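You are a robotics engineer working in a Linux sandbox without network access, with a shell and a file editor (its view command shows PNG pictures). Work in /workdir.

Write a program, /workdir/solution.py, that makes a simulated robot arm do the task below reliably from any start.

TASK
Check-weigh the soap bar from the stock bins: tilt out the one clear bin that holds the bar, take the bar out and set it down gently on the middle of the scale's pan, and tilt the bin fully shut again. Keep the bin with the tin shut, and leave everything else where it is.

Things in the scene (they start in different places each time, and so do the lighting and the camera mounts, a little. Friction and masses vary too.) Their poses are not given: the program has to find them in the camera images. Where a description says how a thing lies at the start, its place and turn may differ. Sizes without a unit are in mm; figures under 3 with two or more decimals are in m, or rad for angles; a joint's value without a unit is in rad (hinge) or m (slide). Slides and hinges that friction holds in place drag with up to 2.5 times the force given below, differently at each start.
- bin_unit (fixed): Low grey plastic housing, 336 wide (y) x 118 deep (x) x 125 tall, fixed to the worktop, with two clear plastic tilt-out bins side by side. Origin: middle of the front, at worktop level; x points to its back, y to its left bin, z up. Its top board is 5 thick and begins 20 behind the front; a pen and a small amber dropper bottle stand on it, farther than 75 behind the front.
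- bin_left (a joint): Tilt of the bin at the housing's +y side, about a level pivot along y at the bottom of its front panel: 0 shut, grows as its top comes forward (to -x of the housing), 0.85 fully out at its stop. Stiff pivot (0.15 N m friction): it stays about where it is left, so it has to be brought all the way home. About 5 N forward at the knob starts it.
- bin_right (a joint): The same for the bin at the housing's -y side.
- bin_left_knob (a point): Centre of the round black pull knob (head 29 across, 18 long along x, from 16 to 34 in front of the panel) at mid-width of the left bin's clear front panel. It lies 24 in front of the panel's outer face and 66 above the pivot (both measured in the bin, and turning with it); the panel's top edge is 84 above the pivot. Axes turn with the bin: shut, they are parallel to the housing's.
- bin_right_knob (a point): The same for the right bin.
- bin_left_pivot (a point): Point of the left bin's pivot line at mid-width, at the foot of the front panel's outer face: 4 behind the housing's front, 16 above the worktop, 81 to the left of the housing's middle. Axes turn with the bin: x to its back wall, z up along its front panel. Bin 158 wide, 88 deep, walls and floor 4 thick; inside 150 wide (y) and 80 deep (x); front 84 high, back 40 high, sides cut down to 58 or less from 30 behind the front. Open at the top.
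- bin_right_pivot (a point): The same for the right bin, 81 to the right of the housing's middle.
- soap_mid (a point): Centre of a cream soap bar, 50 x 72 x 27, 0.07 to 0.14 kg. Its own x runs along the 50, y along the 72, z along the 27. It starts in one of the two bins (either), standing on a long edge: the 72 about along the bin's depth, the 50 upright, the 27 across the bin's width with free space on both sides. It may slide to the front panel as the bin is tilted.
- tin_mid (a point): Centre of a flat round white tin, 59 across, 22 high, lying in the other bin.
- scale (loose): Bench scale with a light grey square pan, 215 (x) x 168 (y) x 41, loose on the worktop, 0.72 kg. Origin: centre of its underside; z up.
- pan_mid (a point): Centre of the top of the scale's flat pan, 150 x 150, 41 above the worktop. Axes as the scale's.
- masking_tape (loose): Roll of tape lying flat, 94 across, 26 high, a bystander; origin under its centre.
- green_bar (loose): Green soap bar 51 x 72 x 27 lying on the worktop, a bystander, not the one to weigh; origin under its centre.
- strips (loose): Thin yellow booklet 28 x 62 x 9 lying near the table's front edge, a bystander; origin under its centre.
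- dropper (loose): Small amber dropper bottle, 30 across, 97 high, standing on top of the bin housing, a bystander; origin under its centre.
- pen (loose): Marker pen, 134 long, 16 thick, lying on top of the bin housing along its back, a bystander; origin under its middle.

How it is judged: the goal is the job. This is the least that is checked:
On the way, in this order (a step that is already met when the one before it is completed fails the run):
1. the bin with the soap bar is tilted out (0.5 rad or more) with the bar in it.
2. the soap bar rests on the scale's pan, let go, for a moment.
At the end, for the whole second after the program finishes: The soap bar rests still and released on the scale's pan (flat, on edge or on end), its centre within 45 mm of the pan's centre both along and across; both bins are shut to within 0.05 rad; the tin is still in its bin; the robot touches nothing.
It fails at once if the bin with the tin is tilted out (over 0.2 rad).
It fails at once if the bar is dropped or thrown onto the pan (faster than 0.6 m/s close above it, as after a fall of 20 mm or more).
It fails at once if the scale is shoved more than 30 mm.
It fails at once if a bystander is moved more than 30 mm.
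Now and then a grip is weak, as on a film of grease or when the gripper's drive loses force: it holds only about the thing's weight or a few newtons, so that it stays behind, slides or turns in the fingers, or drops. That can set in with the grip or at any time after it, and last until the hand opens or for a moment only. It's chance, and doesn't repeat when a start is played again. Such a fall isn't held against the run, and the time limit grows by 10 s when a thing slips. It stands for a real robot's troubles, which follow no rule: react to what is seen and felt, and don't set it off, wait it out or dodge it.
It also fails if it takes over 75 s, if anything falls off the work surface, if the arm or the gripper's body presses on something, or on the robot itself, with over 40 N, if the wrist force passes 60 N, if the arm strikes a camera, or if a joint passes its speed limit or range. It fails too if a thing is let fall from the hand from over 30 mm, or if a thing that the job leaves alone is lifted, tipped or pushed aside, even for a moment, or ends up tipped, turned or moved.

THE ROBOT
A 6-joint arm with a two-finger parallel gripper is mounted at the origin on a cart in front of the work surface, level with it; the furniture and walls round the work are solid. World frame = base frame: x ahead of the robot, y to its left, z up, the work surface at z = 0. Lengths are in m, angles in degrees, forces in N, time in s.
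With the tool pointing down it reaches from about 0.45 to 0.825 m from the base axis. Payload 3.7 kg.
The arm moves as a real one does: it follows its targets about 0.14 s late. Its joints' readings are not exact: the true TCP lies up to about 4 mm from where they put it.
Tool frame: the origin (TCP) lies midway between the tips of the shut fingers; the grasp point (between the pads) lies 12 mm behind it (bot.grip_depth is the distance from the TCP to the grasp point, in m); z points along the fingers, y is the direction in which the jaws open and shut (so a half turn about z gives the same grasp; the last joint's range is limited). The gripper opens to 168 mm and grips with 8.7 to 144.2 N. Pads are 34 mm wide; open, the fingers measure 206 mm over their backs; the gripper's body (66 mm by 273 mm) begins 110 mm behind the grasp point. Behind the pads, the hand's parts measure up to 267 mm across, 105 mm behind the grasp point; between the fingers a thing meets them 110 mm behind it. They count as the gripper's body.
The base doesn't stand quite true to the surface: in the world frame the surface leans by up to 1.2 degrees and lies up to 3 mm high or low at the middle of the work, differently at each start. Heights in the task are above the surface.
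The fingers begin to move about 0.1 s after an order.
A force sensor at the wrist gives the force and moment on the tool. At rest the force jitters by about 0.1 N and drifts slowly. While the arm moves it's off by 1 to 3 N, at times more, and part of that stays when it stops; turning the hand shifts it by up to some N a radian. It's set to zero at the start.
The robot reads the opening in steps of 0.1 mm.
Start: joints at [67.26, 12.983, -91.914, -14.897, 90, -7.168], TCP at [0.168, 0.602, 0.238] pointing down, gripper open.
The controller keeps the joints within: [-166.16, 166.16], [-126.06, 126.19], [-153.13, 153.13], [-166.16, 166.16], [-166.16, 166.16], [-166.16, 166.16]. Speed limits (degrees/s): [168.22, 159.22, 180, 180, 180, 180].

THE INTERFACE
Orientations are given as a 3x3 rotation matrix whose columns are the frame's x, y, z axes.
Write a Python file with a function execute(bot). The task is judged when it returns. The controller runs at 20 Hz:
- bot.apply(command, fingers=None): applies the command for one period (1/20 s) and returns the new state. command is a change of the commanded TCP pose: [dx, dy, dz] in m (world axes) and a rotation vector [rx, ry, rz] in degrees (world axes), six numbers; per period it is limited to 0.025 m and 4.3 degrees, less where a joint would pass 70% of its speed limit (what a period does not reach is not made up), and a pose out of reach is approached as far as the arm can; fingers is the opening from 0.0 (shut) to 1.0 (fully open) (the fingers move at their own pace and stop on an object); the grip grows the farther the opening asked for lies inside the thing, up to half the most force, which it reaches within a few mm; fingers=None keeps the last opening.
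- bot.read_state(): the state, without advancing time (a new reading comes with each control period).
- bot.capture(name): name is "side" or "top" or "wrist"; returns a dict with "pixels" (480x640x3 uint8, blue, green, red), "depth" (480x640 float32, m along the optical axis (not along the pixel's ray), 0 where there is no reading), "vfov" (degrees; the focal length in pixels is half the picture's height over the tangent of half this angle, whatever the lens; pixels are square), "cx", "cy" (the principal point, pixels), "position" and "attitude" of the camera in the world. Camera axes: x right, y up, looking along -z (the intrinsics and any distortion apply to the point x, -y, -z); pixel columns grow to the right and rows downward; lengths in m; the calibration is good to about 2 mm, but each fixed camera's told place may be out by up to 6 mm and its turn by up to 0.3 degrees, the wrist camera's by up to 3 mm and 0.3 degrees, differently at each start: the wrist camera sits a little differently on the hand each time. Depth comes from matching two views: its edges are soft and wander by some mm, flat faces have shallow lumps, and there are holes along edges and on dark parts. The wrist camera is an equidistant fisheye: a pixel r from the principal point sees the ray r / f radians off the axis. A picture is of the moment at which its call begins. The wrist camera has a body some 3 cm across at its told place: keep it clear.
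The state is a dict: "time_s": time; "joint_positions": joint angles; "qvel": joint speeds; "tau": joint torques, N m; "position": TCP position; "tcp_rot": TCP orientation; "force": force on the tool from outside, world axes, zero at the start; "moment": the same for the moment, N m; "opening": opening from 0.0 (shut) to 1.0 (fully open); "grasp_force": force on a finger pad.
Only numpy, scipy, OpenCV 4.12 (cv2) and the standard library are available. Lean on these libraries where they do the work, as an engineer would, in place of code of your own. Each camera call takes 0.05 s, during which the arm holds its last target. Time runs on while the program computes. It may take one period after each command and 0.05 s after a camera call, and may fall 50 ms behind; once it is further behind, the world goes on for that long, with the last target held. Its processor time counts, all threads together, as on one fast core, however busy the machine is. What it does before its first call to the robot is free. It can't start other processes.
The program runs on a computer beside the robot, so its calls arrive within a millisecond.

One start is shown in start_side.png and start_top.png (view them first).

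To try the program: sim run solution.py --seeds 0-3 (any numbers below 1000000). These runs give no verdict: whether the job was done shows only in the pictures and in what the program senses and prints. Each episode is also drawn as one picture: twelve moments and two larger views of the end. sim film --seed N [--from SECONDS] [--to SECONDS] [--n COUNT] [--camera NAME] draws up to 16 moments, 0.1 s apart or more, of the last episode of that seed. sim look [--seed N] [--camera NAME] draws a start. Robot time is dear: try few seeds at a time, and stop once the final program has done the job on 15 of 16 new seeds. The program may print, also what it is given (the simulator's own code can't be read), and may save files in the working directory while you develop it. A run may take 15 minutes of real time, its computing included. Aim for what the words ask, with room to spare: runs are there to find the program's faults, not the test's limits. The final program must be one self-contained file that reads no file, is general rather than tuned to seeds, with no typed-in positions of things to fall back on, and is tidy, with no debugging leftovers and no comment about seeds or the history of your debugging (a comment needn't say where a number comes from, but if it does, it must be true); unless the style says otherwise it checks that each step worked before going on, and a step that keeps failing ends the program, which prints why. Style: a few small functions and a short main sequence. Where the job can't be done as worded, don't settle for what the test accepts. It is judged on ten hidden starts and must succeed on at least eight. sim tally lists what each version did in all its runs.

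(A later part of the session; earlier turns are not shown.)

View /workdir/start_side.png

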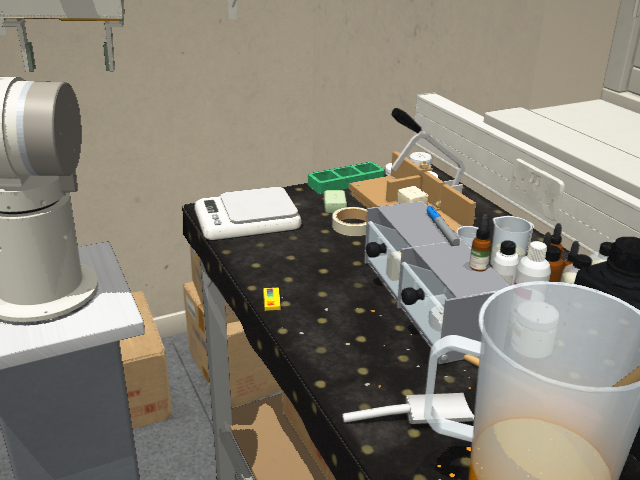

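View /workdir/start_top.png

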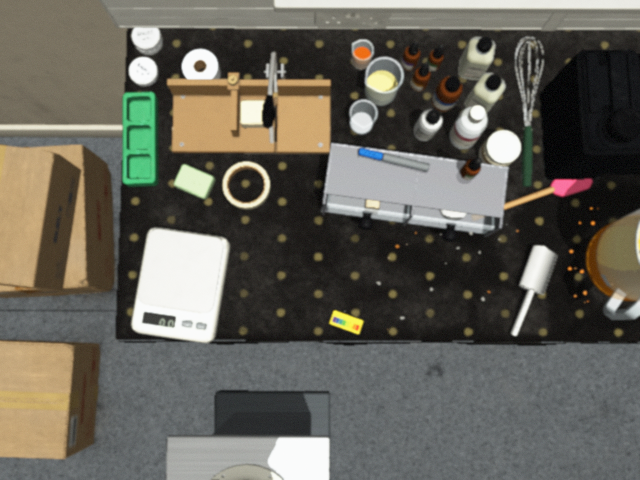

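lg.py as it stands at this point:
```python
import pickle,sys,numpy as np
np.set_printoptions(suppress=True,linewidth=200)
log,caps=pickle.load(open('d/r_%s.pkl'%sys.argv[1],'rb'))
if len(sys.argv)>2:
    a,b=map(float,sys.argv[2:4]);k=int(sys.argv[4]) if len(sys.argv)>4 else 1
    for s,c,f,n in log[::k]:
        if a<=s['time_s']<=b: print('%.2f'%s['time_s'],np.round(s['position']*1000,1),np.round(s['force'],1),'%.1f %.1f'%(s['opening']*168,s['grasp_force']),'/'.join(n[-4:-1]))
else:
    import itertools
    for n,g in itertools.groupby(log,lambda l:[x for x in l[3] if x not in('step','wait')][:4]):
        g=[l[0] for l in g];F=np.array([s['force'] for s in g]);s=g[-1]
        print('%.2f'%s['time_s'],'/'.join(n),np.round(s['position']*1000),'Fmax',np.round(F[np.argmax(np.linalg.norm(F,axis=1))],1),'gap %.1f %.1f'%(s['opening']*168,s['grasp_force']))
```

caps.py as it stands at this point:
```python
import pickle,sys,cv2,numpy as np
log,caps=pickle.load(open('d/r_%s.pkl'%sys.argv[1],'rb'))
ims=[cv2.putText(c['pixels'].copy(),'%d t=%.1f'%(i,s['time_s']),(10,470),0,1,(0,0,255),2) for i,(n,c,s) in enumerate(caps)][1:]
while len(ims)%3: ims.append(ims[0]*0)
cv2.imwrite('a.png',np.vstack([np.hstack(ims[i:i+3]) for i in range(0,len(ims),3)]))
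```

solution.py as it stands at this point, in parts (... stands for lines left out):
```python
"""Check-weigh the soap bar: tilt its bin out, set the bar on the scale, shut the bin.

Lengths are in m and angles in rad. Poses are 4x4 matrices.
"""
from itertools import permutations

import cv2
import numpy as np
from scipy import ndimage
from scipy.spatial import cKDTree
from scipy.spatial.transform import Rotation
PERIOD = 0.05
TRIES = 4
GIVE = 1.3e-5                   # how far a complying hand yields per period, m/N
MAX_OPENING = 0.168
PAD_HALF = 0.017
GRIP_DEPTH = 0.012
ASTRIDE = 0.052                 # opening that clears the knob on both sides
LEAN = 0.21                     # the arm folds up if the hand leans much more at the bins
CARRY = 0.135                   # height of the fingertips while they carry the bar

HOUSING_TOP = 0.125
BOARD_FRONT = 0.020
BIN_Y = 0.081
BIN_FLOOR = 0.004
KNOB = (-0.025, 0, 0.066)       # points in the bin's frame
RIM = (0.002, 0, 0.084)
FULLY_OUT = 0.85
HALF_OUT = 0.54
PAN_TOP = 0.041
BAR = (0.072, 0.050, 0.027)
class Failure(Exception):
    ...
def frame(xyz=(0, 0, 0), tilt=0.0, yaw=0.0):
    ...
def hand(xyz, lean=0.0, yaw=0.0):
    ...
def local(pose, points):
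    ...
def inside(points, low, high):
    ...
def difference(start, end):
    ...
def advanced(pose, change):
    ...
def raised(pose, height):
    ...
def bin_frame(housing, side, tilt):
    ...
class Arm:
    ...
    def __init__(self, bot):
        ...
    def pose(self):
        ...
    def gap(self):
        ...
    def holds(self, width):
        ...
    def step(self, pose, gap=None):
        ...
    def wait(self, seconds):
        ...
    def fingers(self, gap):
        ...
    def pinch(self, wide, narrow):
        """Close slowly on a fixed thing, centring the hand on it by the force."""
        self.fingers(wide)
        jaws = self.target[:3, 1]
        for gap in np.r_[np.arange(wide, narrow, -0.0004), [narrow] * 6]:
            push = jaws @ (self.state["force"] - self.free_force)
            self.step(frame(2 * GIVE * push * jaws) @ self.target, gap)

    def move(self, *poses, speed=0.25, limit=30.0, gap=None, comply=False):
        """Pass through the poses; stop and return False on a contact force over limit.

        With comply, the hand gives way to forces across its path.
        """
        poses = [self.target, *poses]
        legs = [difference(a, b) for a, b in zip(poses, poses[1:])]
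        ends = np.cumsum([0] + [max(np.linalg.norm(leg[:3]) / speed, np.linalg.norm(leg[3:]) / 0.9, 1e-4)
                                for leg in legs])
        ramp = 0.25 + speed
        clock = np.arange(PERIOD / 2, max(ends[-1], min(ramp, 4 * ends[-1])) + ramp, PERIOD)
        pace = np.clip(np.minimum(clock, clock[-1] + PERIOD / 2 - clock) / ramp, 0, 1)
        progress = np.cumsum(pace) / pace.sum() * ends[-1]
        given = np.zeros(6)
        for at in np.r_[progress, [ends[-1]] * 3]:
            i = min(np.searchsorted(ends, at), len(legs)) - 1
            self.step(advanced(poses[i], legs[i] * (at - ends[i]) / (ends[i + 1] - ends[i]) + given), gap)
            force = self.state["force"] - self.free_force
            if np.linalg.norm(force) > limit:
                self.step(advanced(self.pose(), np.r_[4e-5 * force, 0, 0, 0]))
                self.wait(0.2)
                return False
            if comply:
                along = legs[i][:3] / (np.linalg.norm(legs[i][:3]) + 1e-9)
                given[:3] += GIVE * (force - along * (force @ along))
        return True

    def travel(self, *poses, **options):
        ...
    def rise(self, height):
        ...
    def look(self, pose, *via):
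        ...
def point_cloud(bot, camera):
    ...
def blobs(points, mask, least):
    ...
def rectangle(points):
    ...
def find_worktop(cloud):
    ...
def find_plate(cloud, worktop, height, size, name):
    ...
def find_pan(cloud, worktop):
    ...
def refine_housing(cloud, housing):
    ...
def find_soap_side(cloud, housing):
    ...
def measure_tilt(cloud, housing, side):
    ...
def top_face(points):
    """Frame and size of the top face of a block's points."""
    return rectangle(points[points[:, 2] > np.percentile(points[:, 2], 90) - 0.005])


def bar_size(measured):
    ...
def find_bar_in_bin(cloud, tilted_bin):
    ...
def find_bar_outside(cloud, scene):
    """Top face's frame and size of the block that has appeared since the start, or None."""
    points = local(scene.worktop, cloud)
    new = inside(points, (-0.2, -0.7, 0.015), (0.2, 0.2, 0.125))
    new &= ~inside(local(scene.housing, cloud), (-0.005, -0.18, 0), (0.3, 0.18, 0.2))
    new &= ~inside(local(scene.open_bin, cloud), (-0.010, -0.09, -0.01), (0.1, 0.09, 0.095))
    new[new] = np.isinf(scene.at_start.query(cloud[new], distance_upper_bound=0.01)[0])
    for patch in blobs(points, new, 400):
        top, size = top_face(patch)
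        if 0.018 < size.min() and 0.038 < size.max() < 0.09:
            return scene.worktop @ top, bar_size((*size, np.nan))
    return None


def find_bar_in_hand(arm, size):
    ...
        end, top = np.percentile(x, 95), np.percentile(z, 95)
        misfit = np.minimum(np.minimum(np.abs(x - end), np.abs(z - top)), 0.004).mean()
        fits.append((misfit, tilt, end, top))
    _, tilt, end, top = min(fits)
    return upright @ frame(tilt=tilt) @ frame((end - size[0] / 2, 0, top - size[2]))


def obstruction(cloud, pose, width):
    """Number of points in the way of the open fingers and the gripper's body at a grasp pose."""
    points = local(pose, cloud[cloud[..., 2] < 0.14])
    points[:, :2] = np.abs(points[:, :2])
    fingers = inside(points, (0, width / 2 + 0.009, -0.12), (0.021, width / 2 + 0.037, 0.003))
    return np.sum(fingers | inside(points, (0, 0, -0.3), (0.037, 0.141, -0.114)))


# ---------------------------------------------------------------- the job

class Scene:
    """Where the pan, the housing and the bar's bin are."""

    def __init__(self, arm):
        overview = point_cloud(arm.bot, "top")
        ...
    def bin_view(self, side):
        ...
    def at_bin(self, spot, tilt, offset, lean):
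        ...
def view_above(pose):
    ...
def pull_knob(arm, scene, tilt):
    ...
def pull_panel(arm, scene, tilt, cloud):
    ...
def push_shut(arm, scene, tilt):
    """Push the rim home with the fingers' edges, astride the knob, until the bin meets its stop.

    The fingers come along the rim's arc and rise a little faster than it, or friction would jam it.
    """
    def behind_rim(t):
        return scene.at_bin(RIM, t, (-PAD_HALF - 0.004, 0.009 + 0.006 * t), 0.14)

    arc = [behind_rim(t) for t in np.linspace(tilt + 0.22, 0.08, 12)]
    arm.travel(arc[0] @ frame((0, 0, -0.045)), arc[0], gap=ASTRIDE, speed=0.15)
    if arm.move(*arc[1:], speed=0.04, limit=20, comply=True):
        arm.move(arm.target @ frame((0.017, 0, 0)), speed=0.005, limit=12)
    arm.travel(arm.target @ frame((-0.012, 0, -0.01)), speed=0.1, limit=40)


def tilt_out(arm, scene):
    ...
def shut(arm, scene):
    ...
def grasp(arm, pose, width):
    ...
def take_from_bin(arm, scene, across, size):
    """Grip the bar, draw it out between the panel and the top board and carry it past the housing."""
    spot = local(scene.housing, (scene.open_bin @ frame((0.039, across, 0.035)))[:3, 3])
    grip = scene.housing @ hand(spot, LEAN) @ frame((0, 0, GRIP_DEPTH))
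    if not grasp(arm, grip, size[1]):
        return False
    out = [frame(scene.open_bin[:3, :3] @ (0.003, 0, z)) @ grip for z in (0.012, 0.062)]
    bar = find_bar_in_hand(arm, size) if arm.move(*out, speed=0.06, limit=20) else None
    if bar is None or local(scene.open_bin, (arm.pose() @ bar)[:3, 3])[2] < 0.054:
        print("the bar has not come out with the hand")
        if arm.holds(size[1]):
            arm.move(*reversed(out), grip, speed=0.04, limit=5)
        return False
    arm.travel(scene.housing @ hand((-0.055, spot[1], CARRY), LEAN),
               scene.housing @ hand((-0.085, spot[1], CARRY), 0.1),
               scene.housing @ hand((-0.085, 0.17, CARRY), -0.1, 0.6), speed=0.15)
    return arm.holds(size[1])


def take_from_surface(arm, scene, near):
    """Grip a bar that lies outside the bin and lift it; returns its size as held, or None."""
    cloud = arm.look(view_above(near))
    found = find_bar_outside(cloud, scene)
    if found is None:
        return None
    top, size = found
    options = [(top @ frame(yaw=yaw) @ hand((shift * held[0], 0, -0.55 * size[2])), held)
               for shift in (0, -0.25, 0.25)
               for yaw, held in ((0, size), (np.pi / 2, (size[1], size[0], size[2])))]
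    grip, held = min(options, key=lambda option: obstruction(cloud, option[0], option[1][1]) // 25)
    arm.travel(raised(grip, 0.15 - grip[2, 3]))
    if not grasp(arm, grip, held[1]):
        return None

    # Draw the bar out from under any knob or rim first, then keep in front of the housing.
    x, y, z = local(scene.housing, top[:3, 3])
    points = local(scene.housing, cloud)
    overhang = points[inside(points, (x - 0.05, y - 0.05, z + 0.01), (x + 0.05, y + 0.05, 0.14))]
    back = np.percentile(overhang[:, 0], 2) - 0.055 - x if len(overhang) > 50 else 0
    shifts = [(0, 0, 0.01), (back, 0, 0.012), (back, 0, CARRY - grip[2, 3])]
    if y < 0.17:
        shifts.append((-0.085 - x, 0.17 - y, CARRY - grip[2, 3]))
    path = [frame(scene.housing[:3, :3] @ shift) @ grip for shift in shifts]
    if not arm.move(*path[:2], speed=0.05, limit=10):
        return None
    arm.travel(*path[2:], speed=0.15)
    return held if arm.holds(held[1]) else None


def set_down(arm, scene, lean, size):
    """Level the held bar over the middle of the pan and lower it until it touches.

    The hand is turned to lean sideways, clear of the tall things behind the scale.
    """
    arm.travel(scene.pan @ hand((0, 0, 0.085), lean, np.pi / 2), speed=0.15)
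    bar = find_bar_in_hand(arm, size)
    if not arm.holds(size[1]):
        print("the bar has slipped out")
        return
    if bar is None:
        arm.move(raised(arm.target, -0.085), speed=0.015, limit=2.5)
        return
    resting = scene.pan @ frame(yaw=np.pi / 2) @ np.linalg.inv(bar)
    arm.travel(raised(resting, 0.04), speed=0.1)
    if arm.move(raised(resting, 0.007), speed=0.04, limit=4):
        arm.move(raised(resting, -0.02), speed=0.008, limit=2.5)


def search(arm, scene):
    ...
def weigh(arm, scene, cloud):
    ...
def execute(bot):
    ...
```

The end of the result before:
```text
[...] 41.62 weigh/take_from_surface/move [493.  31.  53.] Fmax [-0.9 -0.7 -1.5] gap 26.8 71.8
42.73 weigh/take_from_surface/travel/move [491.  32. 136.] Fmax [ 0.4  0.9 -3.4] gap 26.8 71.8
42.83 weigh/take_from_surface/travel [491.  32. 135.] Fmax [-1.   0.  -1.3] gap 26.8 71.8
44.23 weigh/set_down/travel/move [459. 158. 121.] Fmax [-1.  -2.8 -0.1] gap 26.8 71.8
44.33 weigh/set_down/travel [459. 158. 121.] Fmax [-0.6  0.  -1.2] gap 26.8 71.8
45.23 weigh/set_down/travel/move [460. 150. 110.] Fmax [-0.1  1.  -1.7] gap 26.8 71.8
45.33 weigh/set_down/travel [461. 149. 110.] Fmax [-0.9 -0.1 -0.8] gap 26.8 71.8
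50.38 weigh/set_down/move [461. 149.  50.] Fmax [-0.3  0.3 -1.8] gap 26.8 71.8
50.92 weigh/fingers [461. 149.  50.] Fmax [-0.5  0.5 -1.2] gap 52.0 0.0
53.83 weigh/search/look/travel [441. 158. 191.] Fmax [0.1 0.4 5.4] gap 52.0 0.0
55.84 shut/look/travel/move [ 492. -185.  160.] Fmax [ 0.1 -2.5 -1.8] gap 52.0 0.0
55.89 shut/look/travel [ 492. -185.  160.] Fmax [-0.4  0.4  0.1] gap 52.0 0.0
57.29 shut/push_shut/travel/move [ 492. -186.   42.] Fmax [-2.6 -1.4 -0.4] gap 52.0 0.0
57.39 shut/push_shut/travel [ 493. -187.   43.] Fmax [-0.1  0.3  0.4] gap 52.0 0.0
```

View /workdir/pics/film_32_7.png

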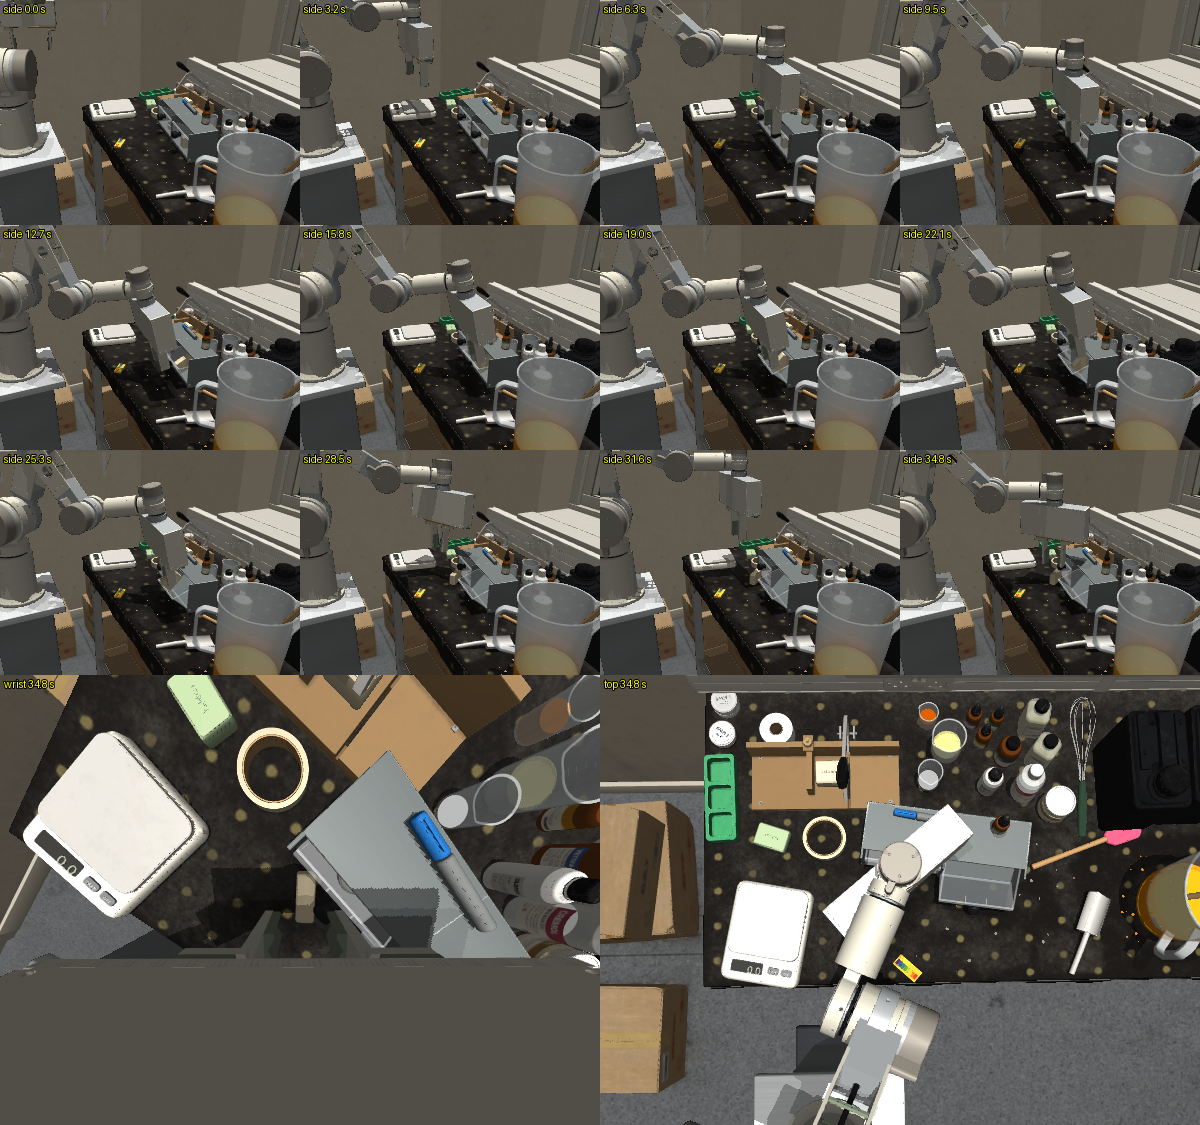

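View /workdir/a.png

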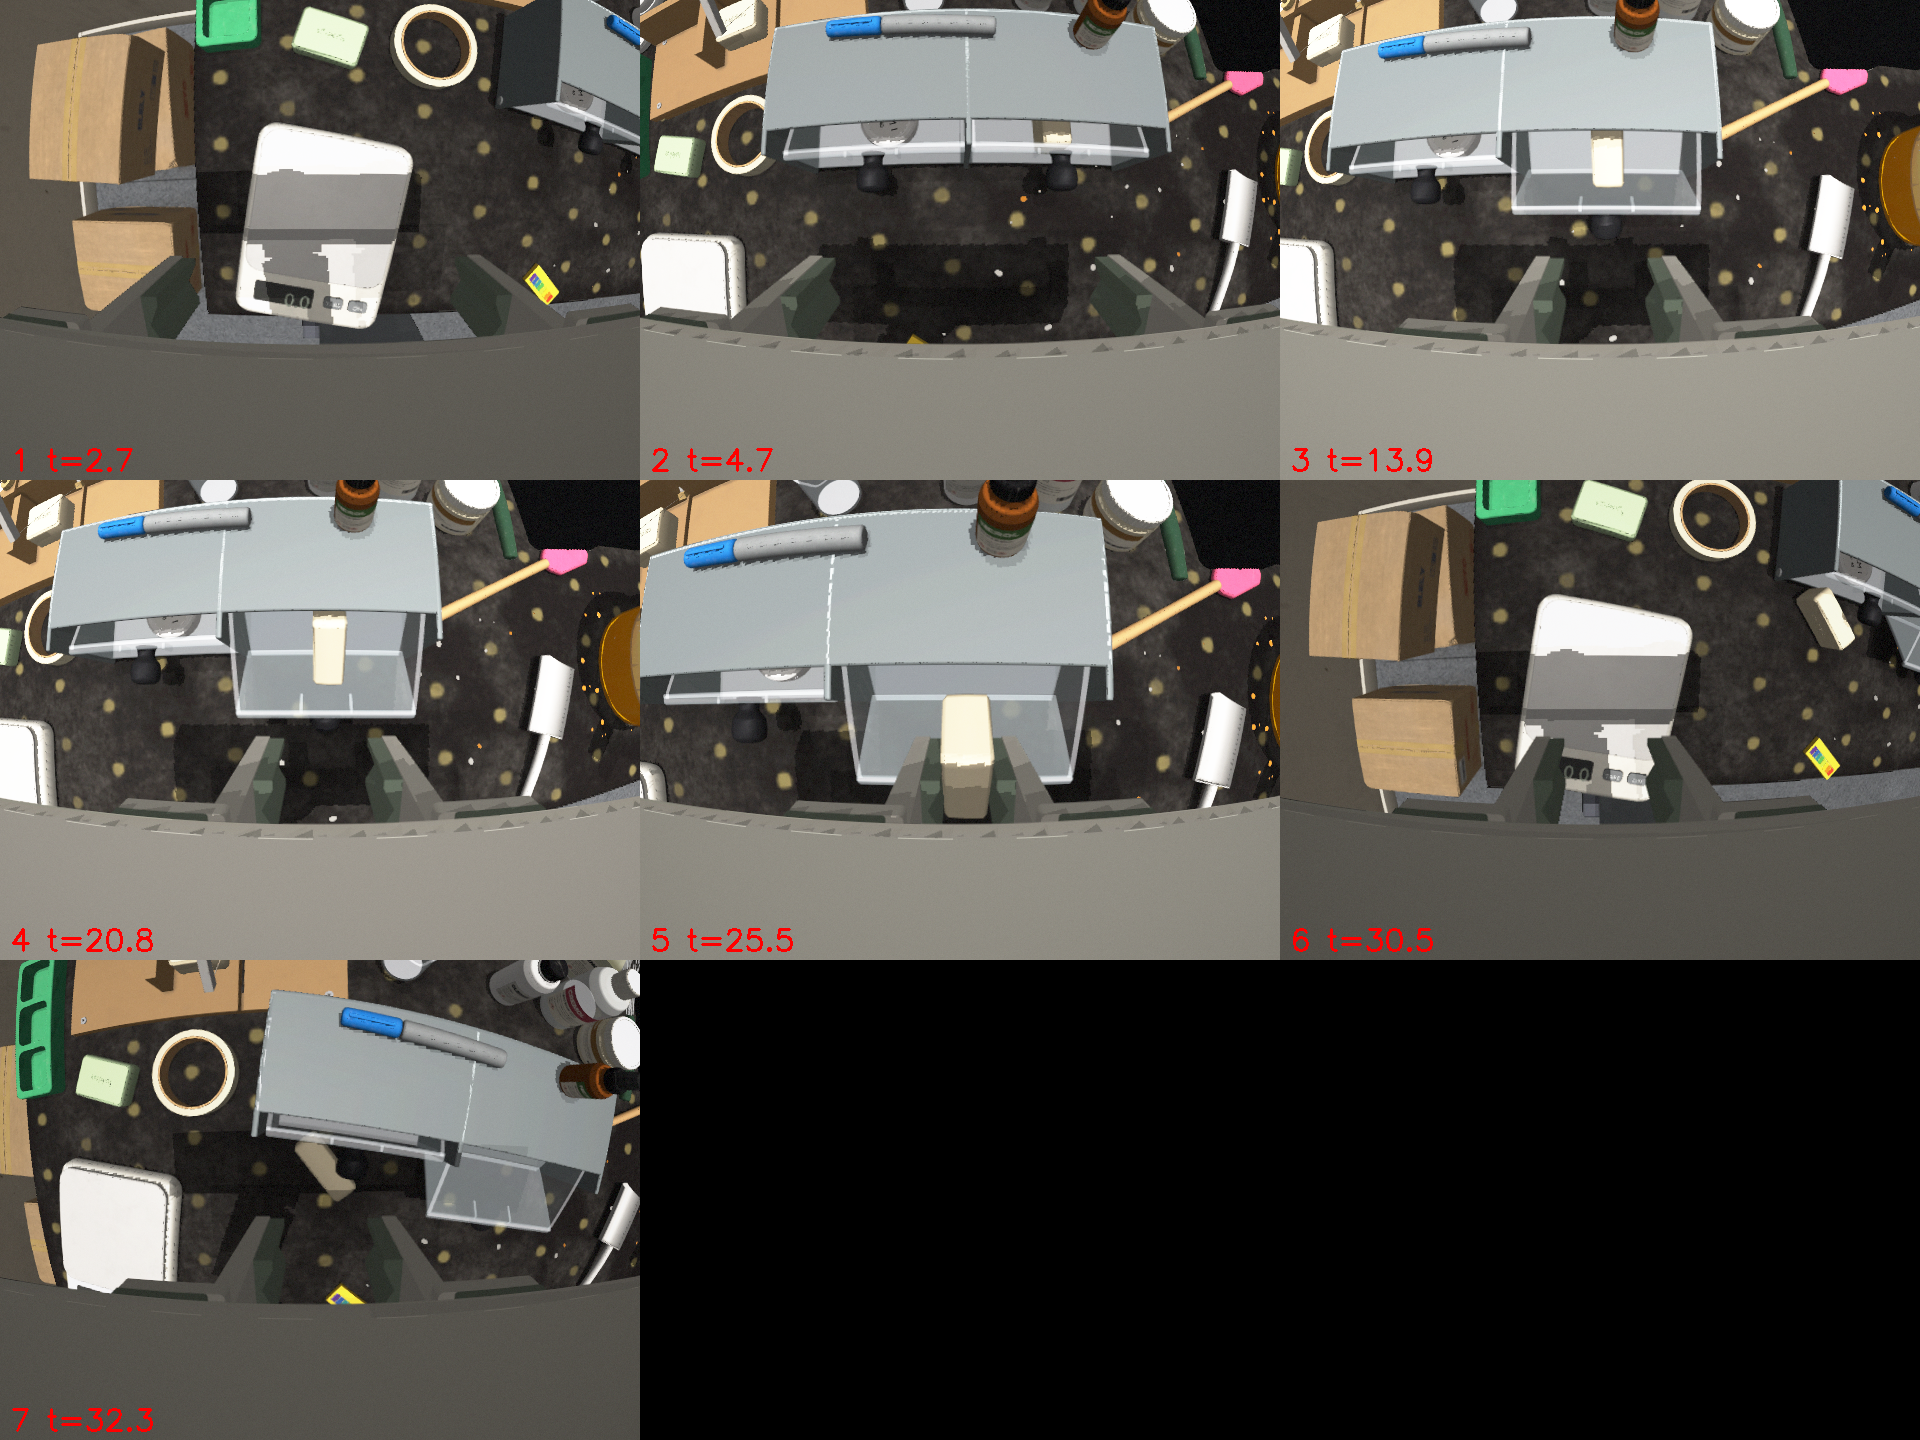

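```bash
cd /workdir; python3 lg.py 75061 45.3 51.2 5; python3 caps.py 75061
```

View /workdir/a.png

```text
45.38 [460.6 149.  110.3] [-0.8  0.  -0.9] 26.8 71.8 set_down/move/step
45.62 [461.8 149.2 109.4] [-0.6  0.  -0.1] 26.8 71.8 set_down/move/step
45.88 [460.6 148.9  98.8] [ 0.   0.  -0.9] 26.8 71.8 set_down/move/step
46.12 [460.6 148.9  88.7] [ 0.1 -0.5 -0.9] 26.8 71.8 set_down/move/step
46.38 [460.3 148.9  79.4] [-0.3  0.3 -1.8] 26.8 71.8 set_down/move/step
46.62 [460.6 149.1  77.4] [-0.9  0.2 -0.4] 26.8 71.8 set_down/move/step
46.88 [460.8 149.1  77.2] [-0.4  0.3 -0.2] 26.8 71.8 set_down/move/step
47.12 [460.5 149.1  74.9] [-0.5  0.4 -1.3] 26.8 71.8 set_down/move/step
47.38 [460.6 149.1  72.9] [-0.3  0.3 -0.9] 26.8 71.8 set_down/move/step
47.62 [460.6 149.1  70.9] [-0.6 -0.1 -0.8] 26.8 71.8 set_down/move/step
47.88 [460.6 149.1  68.9] [-0.9  0.1 -0.5] 26.8 71.8 set_down/move/step
48.12 [460.6 149.1  67. ] [-0.7  0.  -0.5] 26.8 71.8 set_down/move/step
48.38 [460.6 149.   65. ] [-0.5  0.1 -0.7] 26.8 71.8 set_down/move/step
48.62 [460.6 149.1  63. ] [-0.5  0.2 -0.5] 26.8 71.8 set_down/move/step
48.88 [460.6 149.1  61. ] [-0.4  0.2 -0.6] 26.8 71.8 set_down/move/step
49.12 [460.6 149.1  59. ] [-0.2 -0.1 -0.7] 26.8 71.8 set_down/move/step
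49.38 [460.6 149.1  57. ] [-0.2  0.4 -0.7] 26.8 71.8 set_down/move/step
49.62 [460.6 149.1  55. ] [-0.6  0.2 -0.7] 26.8 71.8 set_down/move/step
49.88 [460.6 149.   53. ] [-0.2 -0.1 -1.1] 26.8 71.8 set_down/move/step
50.12 [460.5 149.   51.1] [-0.7  0.2 -1.1] 26.8 71.8 set_down/move/step
50.38 [460.5 149.   50.2] [-0.4  0.2 -1.1] 26.8 71.8 set_down/move/step
50.62 [460.7 149.1  50.3] [-0.7  0.3  0.3] 43.7 0.0 fingers/wait/step
50.88 [460.7 149.1  50.3] [-0.5  0.4  0.3] 52.0 0.0 fingers/wait/step
51.12 [458.9 148.6  50.6] [-0.3 -0.4 -1.7] 52.0 0.0 travel/move/step
```

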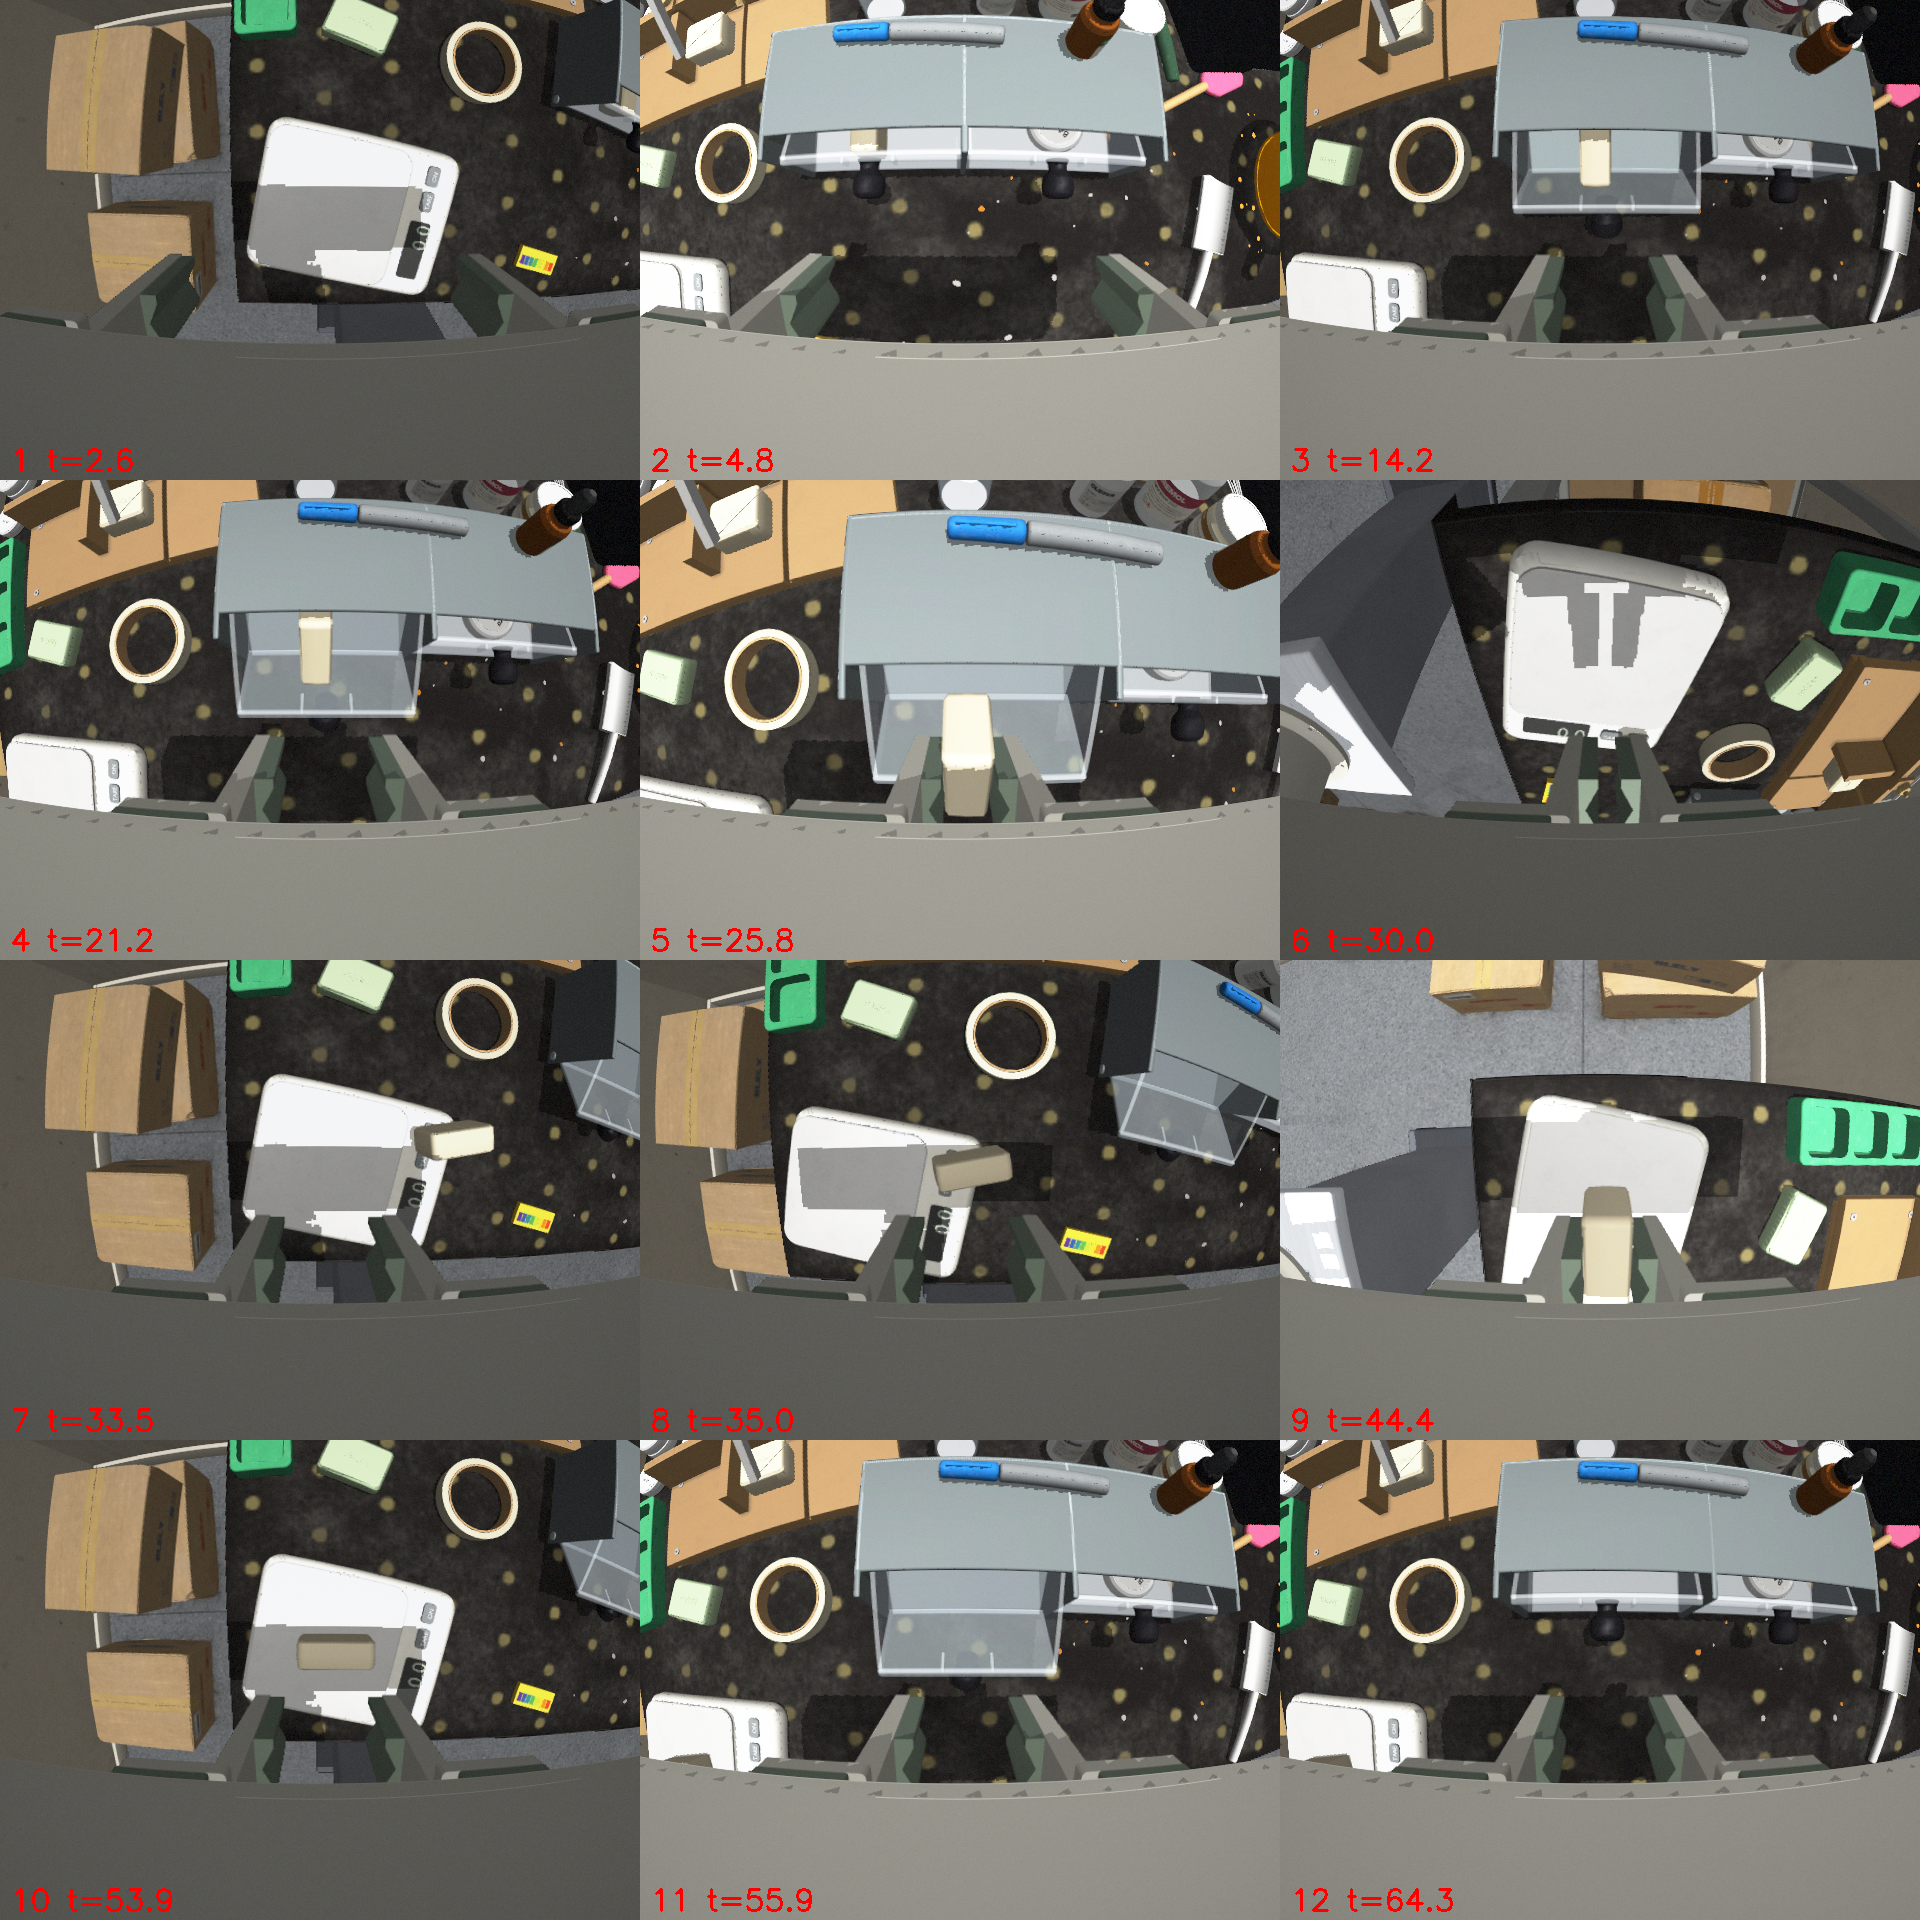

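```bash
cd /workdir; cat edh.py - > ed8.py <<'E'
rep('from itertools import permutations','from itertools import permutations, product')
rep('''    """Frame and size of the top face of a block's points."""
    return rectangle(points[points[:, 2] > np.percentile(points[:, 2], 90) - 0.005])''','''    """Frame and size of the top face of a block's points; the block may lean a little."""
    return rectangle(points[points[:, 2] > np.percentile(points[:, 2], 90) - 0.012])''')
rep('0.038 < size.max() < 0.09','0.033 < size.max() < 0.095')
between('def obstruction','# ---------------------------------------------------------------- the job','''def free_grasp(cloud, top, size):
    """The plainest grasp of a loose bar with room for the open fingers and the gripper's body.

    Returns the tool pose and the bar's size along the hand's axes.
    """
    near = cloud[(cloud[..., 2] < 0.14) & (np.linalg.norm(cloud - top[:3, 3], axis=-1) < 0.25)][::2]
    turns = (0, size), (np.pi / 2, (size[1], size[0], size[2]))
    for lean, shift, (yaw, held) in product((0, 0.3, -0.3), (0, -0.2, 0.2, -0.4, 0.4), turns):
        pose = top @ frame(yaw=yaw) @ hand((shift * held[0], 0, -0.55 * held[2]), lean)
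        points = local(pose, near)
        points[:, :2] = np.abs(points[:, :2])
        fingers = inside(points, (0, held[1] / 2 + 0.009, -0.12), (0.021, held[1] / 2 + 0.037, 0.003))
        body = inside(points, (0, 0, -0.3), (0.037, 0.141, -0.114))
        between = inside(points, (0, 0, -0.12), (0.021, held[1] / 2 + 0.009, -0.55 * held[2] - 0.015))
        if np.sum(fingers | body | between) < 15:
            return pose, held
    raise Failure("there is no room to grip the bar where it lies")


''')
between('    top, size = found\n','    if not grasp(arm, grip, held[1])','''    top, size = found
    grip, held = free_grasp(cloud, top, size)
    arm.travel(grip @ frame((0, 0, grip[2, 3] - 0.15)))
''')
rep('gap=None, comply=False):','gap=None, comply=False, load=None):')
rep('''        With comply, the hand gives way to forces across its path.
''','''        With comply, the hand gives way to forces across its path. With load, the width of
        a thing being carried, the move ends as soon as that is lost.
''')
rep('''            if comply:
''','''            if load and not self.holds(load):
                break
            if comply:
''')
s=s.replace('(-0.085, spot[1], CARRY), 0.1)','(LANE, spot[1], CARRY), 0.05)').replace('(-0.085, 0.17, CARRY), -0.1, 0.6), speed=0.15)','(LANE, 0.17, CARRY), -0.1, 0.6), speed=0.16, load=size[1])').replace('(-0.085 - x, 0.17','(LANE - x, 0.17')
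rep('speed=0.15)\n    return held','speed=0.15, load=held[1])\n    return held')
rep('np.pi / 2), speed=0.15)','np.pi / 2), speed=0.15, load=size[1])')
rep('\nHOUSING_TOP =','LANE = -0.105                   # x of the carrying lane in the housing\'s frame, clear of the knobs\n\nHOUSING_TOP =')
s=s.replace('bar\n\nLANE','bar\nLANE')
rep('raised(resting, -0.02)','raised(resting, -0.03)')
open('solution.py','w').write(s)
E
python3 ed8.py
cat > t.py <<'E'
import solution as S,pickle,glob,numpy as np,time
np.set_printoptions(suppress=True,linewidth=200,precision=3)
class A:
    def __init__(s,caps): s.c=list(caps); s.bot=s
    def capture(s,n): return s.c.pop(0)[1]
    def look(s,p): return S.point_cloud(s,'wrist')
for p in sorted(glob.glob('d/r_*')):
    log,caps=pickle.load(open(p,'rb'))
    sc=S.Scene(A(caps));print(p)
    for i,cp in enumerate(caps[3:],3):
        if cp[2]['position'][2]<.145: continue
        c=S.point_cloud(A([cp]),'wrist');f=S.find_bar_outside(c,sc);b=S.find_bar_in_bin(c,sc.open_bin)
        if b and i>3 and cp[2]['position'][2]<.18: print('  ',i,'bin',round(b[0],4),b[1])
        if f:
            t=time.time()
            try: g,h=S.free_grasp(c,*f);r=(S.local(f[0],g[:3,3]),g[:3,2],h)
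            except S.Failure: r='none'
            print('  ',i,S.local(sc.housing,f[0][:3,3]),f[1],r,round(time.time()-t,2))
def q3(T):
    w=T[:3,3]-.31339*T[:3,2]; r=np.hypot(*w[:2]); a=np.arctan2(w[1],w[0])-np.arcsin(.078/r)
    ax=np.array([-np.sin(a),np.cos(a),0]); d=np.cross(ax,T[:3,2]); d/=np.linalg.norm(d); d*=np.sign(d@[np.cos(a),np.sin(a),0])
    v=w-.23016*d-.078*ax-[0,0,.30958]; return round(-np.degrees(np.arccos((v@v-.3346**2-.32574**2)/2/.3346/.32574)))
sc.side=1
for yaw in(-.21,0,.21):
    sc.housing=H=S.frame((.53,-.21,0),yaw=yaw)
    print([q3(T) for T in(sc.at_bin(S.KNOB,.54,(-.014,-.02),.243),sc.at_bin(S.RIM,1.04,(-.021,-.03),.14),sc.at_bin(S.RIM,1.04,(-.021,.015),.14),H@S.hand((-.055,.1,.135),.21),H@S.hand((-.105,.1,.135),.05),H@S.hand((-.105,.17,.135),-.1,.6))])
E
python3 t.py
```

```text
d/r_04543.pkl
   4 bin -0.0031 (0.072, 0.027, 0.05)
   6 [-0.029  0.191  0.029] (0.072, 0.05, 0.027) (array([ 0.   ,  0.02 , -0.015]), array([-0.007, -0.001, -1.   ]), (0.05, 0.072, 0.027)) 0.06
   8 [-0.089  0.341  0.066] (0.072, 0.05, 0.027) (array([-0.   ,  0.   , -0.015]), array([-0.007, -0.001, -1.   ]), (0.072, 0.05, 0.027)) 0.01
   9 bin -0.0 (0.027, 0.072, 0.05)
   9 [-0.088  0.345  0.065] (0.072, 0.05, 0.027) (array([-0.   ,  0.   , -0.015]), array([-0.007, -0.001, -1.   ]), (0.072, 0.05, 0.027)) 0.01
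   10 bin -0.0001 (0.027, 0.072, 0.05)
   10 [-0.089  0.345  0.065] (0.072, 0.05, 0.027) (array([-0.   ,  0.   , -0.015]), array([-0.007, -0.001, -1.   ]), (0.072, 0.05, 0.027)) 0.01
d/r_17515.pkl
   4 bin 0.0117 (0.072, 0.027, 0.05)
   7 [-0.186  0.087  0.062] (0.072, 0.027, 0.05) (array([ 0.   , -0.   , -0.028]), array([ 0.006, -0.007, -1.   ]), (0.072, 0.027, 0.05)) 0.01
   8 [-0.186  0.09   0.061] (0.072, 0.027, 0.05) (array([ 0.   , -0.   , -0.028]), array([ 0.006, -0.007, -1.   ]), (0.072, 0.027, 0.05)) 0.01
   10 [-0.157  0.3    0.09 ] (0.027, 0.072, 0.05) (array([ 0.   , -0.   , -0.028]), array([ 0.006, -0.007, -1.   ]), (0.027, 0.072, 0.05)) 0.02
   12 bin -0.0 (0.027, 0.072, 0.05)
d/r_18203.pkl
   4 bin 0.0142 (0.072, 0.027, 0.05)
   7 bin 0.0192 (0.072, 0.027, 0.05)
   9 bin 0.019 (0.072, 0.027, 0.05)
   12 [-0.117  0.398  0.089] (0.027, 0.072, 0.05) (array([-0.   , -0.   , -0.028]), array([-0.007,  0.006, -1.   ]), (0.027, 0.072, 0.05)) 0.01
   14 bin 0.0003 (0.027, 0.072, 0.05)
d/r_22342.pkl
   4 bin -0.0016 (0.072, 0.027, 0.05)
   6 [-0.137  0.335  0.089] (0.027, 0.072, 0.05) (array([-0.   , -0.   , -0.027]), array([ 0.001,  0.017, -1.   ]), (0.027, 0.072, 0.05)) 0.01
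   7 [-0.133  0.336  0.09 ] (0.027, 0.072, 0.05) (array([-0.   , -0.   , -0.028]), array([ 0.001,  0.017, -1.   ]), (0.027, 0.072, 0.05)) 0.01
   8 bin 0.0037 (0.027, 0.072, 0.05)
   8 [-0.132  0.335  0.09 ] (0.027, 0.072, 0.05) (array([-0.   , -0.   , -0.027]), array([ 0.001,  0.017, -1.   ]), (0.072, 0.027, 0.05)) 0.01
d/r_33143.pkl
   4 bin -0.0023 (0.072, 0.027, 0.05)
   6 [-0.03   0.098  0.051] (0.072, 0.027, 0.05) none 0.13
   7 [-0.034  0.101  0.052] (0.072, 0.027, 0.05) none 0.18
d/r_37206.pkl
   4 bin 0.0025 (0.072, 0.027, 0.05)
   6 [-0.183  0.327  0.089] (0.027, 0.072, 0.05) (array([-0.   ,  0.   , -0.027]), array([-0.014, -0.002, -1.   ]), (0.027, 0.072, 0.05)) 0.01
   8 bin -0.0001 (0.027, 0.072, 0.05)
d/r_37957.pkl
   4 bin 0.0093 (0.072, 0.027, 0.05)
   6 bin 0.0199 (0.072, 0.027, 0.05)
   9 [-0.174  0.303  0.088] (0.027, 0.072, 0.05) (array([ 0.   ,  0.   , -0.028]), array([-0.014,  0.012, -1.   ]), (0.027, 0.072, 0.05)) 0.02
   11 bin -0.0003 (0.027, 0.072, 0.05)
d/r_58039.pkl
   4 bin -0.0 (0.027, 0.072, 0.05)
   5 bin 0.0094 (0.072, 0.027, 0.05)
   7 [-0.181  0.401  0.09 ] (0.027, 0.072, 0.05) (array([ 0.   ,  0.   , -0.027]), array([ 0.   ,  0.012, -1.   ]), (0.027, 0.072, 0.05)) 0.01
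   9 bin 0.001 (0.027, 0.072, 0.05)
d/r_63356.pkl
   4 bin 0.0054 (0.072, 0.027, 0.05)
   6 [-0.133  0.289  0.09 ] (0.027, 0.072, 0.05) (array([ 0.   , -0.   , -0.028]), array([ 0.005,  0.015, -1.   ]), (0.027, 0.072, 0.05)) 0.02
   7 [-0.13   0.279  0.089] (0.027, 0.05, 0.072) (array([ 0.  , -0.  , -0.04]), array([ 0.005,  0.015, -1.   ]), (0.027, 0.05, 0.072)) 0.01
   8 bin -0.0002 (0.027, 0.072, 0.05)
   8 [-0.128  0.274  0.089] (0.027, 0.05, 0.072) (array([ 0.  , -0.  , -0.04]), array([ 0.005,  0.015, -1.   ]), (0.027, 0.05, 0.072)) 0.01
d/r_75061.pkl
   4 bin 0.0092 (0.072, 0.027, 0.05)
   7 [-0.12   0.293  0.08 ] (0.027, 0.072, 0.05) (array([-0.   ,  0.   , -0.027]), array([ 0.018, -0.008, -1.   ]), (0.027, 0.072, 0.05)) 0.02
   8 [-0.121  0.292  0.08 ] (0.027, 0.072, 0.05) (array([-0.   ,  0.   , -0.027]), array([ 0.018, -0.008, -1.   ]), (0.027, 0.072, 0.05)) 0.02
   10 [-0.171  0.407  0.089] (0.027, 0.072, 0.05) (array([-0.   , -0.   , -0.028]), array([ 0.018, -0.008, -1.   ]), (0.027, 0.072, 0.05)) 0.01
   12 bin -0.002 (0.027, 0.072, 0.05)
d/r_83055.pkl
   4 bin -0.0119 (0.072, 0.027, 0.05)
   6 [-0.074  0.367  0.088] (0.027, 0.072, 0.05) (array([-0.   ,  0.   , -0.028]), array([-0.017,  0.003, -1.   ]), (0.027, 0.072, 0.05)) 0.01
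   8 bin -0.0 (0.027, 0.072, 0.05)
d/r_83845.pkl
   4 bin -0.0077 (0.072, 0.027, 0.05)
   6 [-0.113  0.319  0.091] (0.027, 0.072, 0.05) (array([-0.   ,  0.   , -0.028]), array([ 0.019,  0.001, -1.   ]), (0.027, 0.072, 0.05)) 0.01
   8 bin 0.0005 (0.027, 0.072, 0.05)
d/r_84672.pkl
   4 bin 0.0001 (0.027, 0.072, 0.05)
   5 bin 0.0078 (0.072, 0.027, 0.05)
   7 [-0.093  0.367  0.09 ] (0.027, 0.072, 0.05) (array([ 0.   ,  0.   , -0.028]), array([-0.011, -0.008, -1.   ]), (0.027, 0.072, 0.05)) 0.01
   8 [-0.094  0.371  0.089] (0.027, 0.072, 0.05) (array([ 0.   ,  0.   , -0.028]), array([-0.011, -0.008, -1.   ]), (0.027, 0.072, 0.05)) 0.01
   9 bin -0.0017 (0.027, 0.072, 0.05)
   9 [-0.094  0.372  0.089] (0.027, 0.072, 0.05) (array([ 0.   ,  0.   , -0.028]), array([-0.011, -0.008, -1.   ]), (0.027, 0.072, 0.05)) 0.01
d/r_98756.pkl
   4 bin 0.0039 (0.072, 0.027, 0.05)
   7 bin 0.0029 (0.072, 0.027, 0.05)
   9 [-0.138  0.378  0.091] (0.027, 0.072, 0.05) (array([ 0.   , -0.   , -0.027]), array([-0.012,  0.001, -1.   ]), (0.027, 0.072, 0.05)) 0.01
   10 [-0.139  0.382  0.091] (0.027, 0.072, 0.05) (array([ 0.   , -0.   , -0.027]), array([-0.012,  0.001, -1.   ]), (0.027, 0.072, 0.05)) 0.01
   11 bin 0.0001 (0.027, 0.072, 0.05)
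   11 [-0.141  0.382  0.091] (0.027, 0.072, 0.05) (array([ 0.   , -0.   , -0.027]), array([-0.012,  0.001, -1.   ]), (0.027, 0.072, 0.05)) 0.01
[-147, -145, -145, -140, -137, -126]
[-149, -147, -147, -143, -140, -133]
[-150, -147, -148, -144, -141, -139]
```

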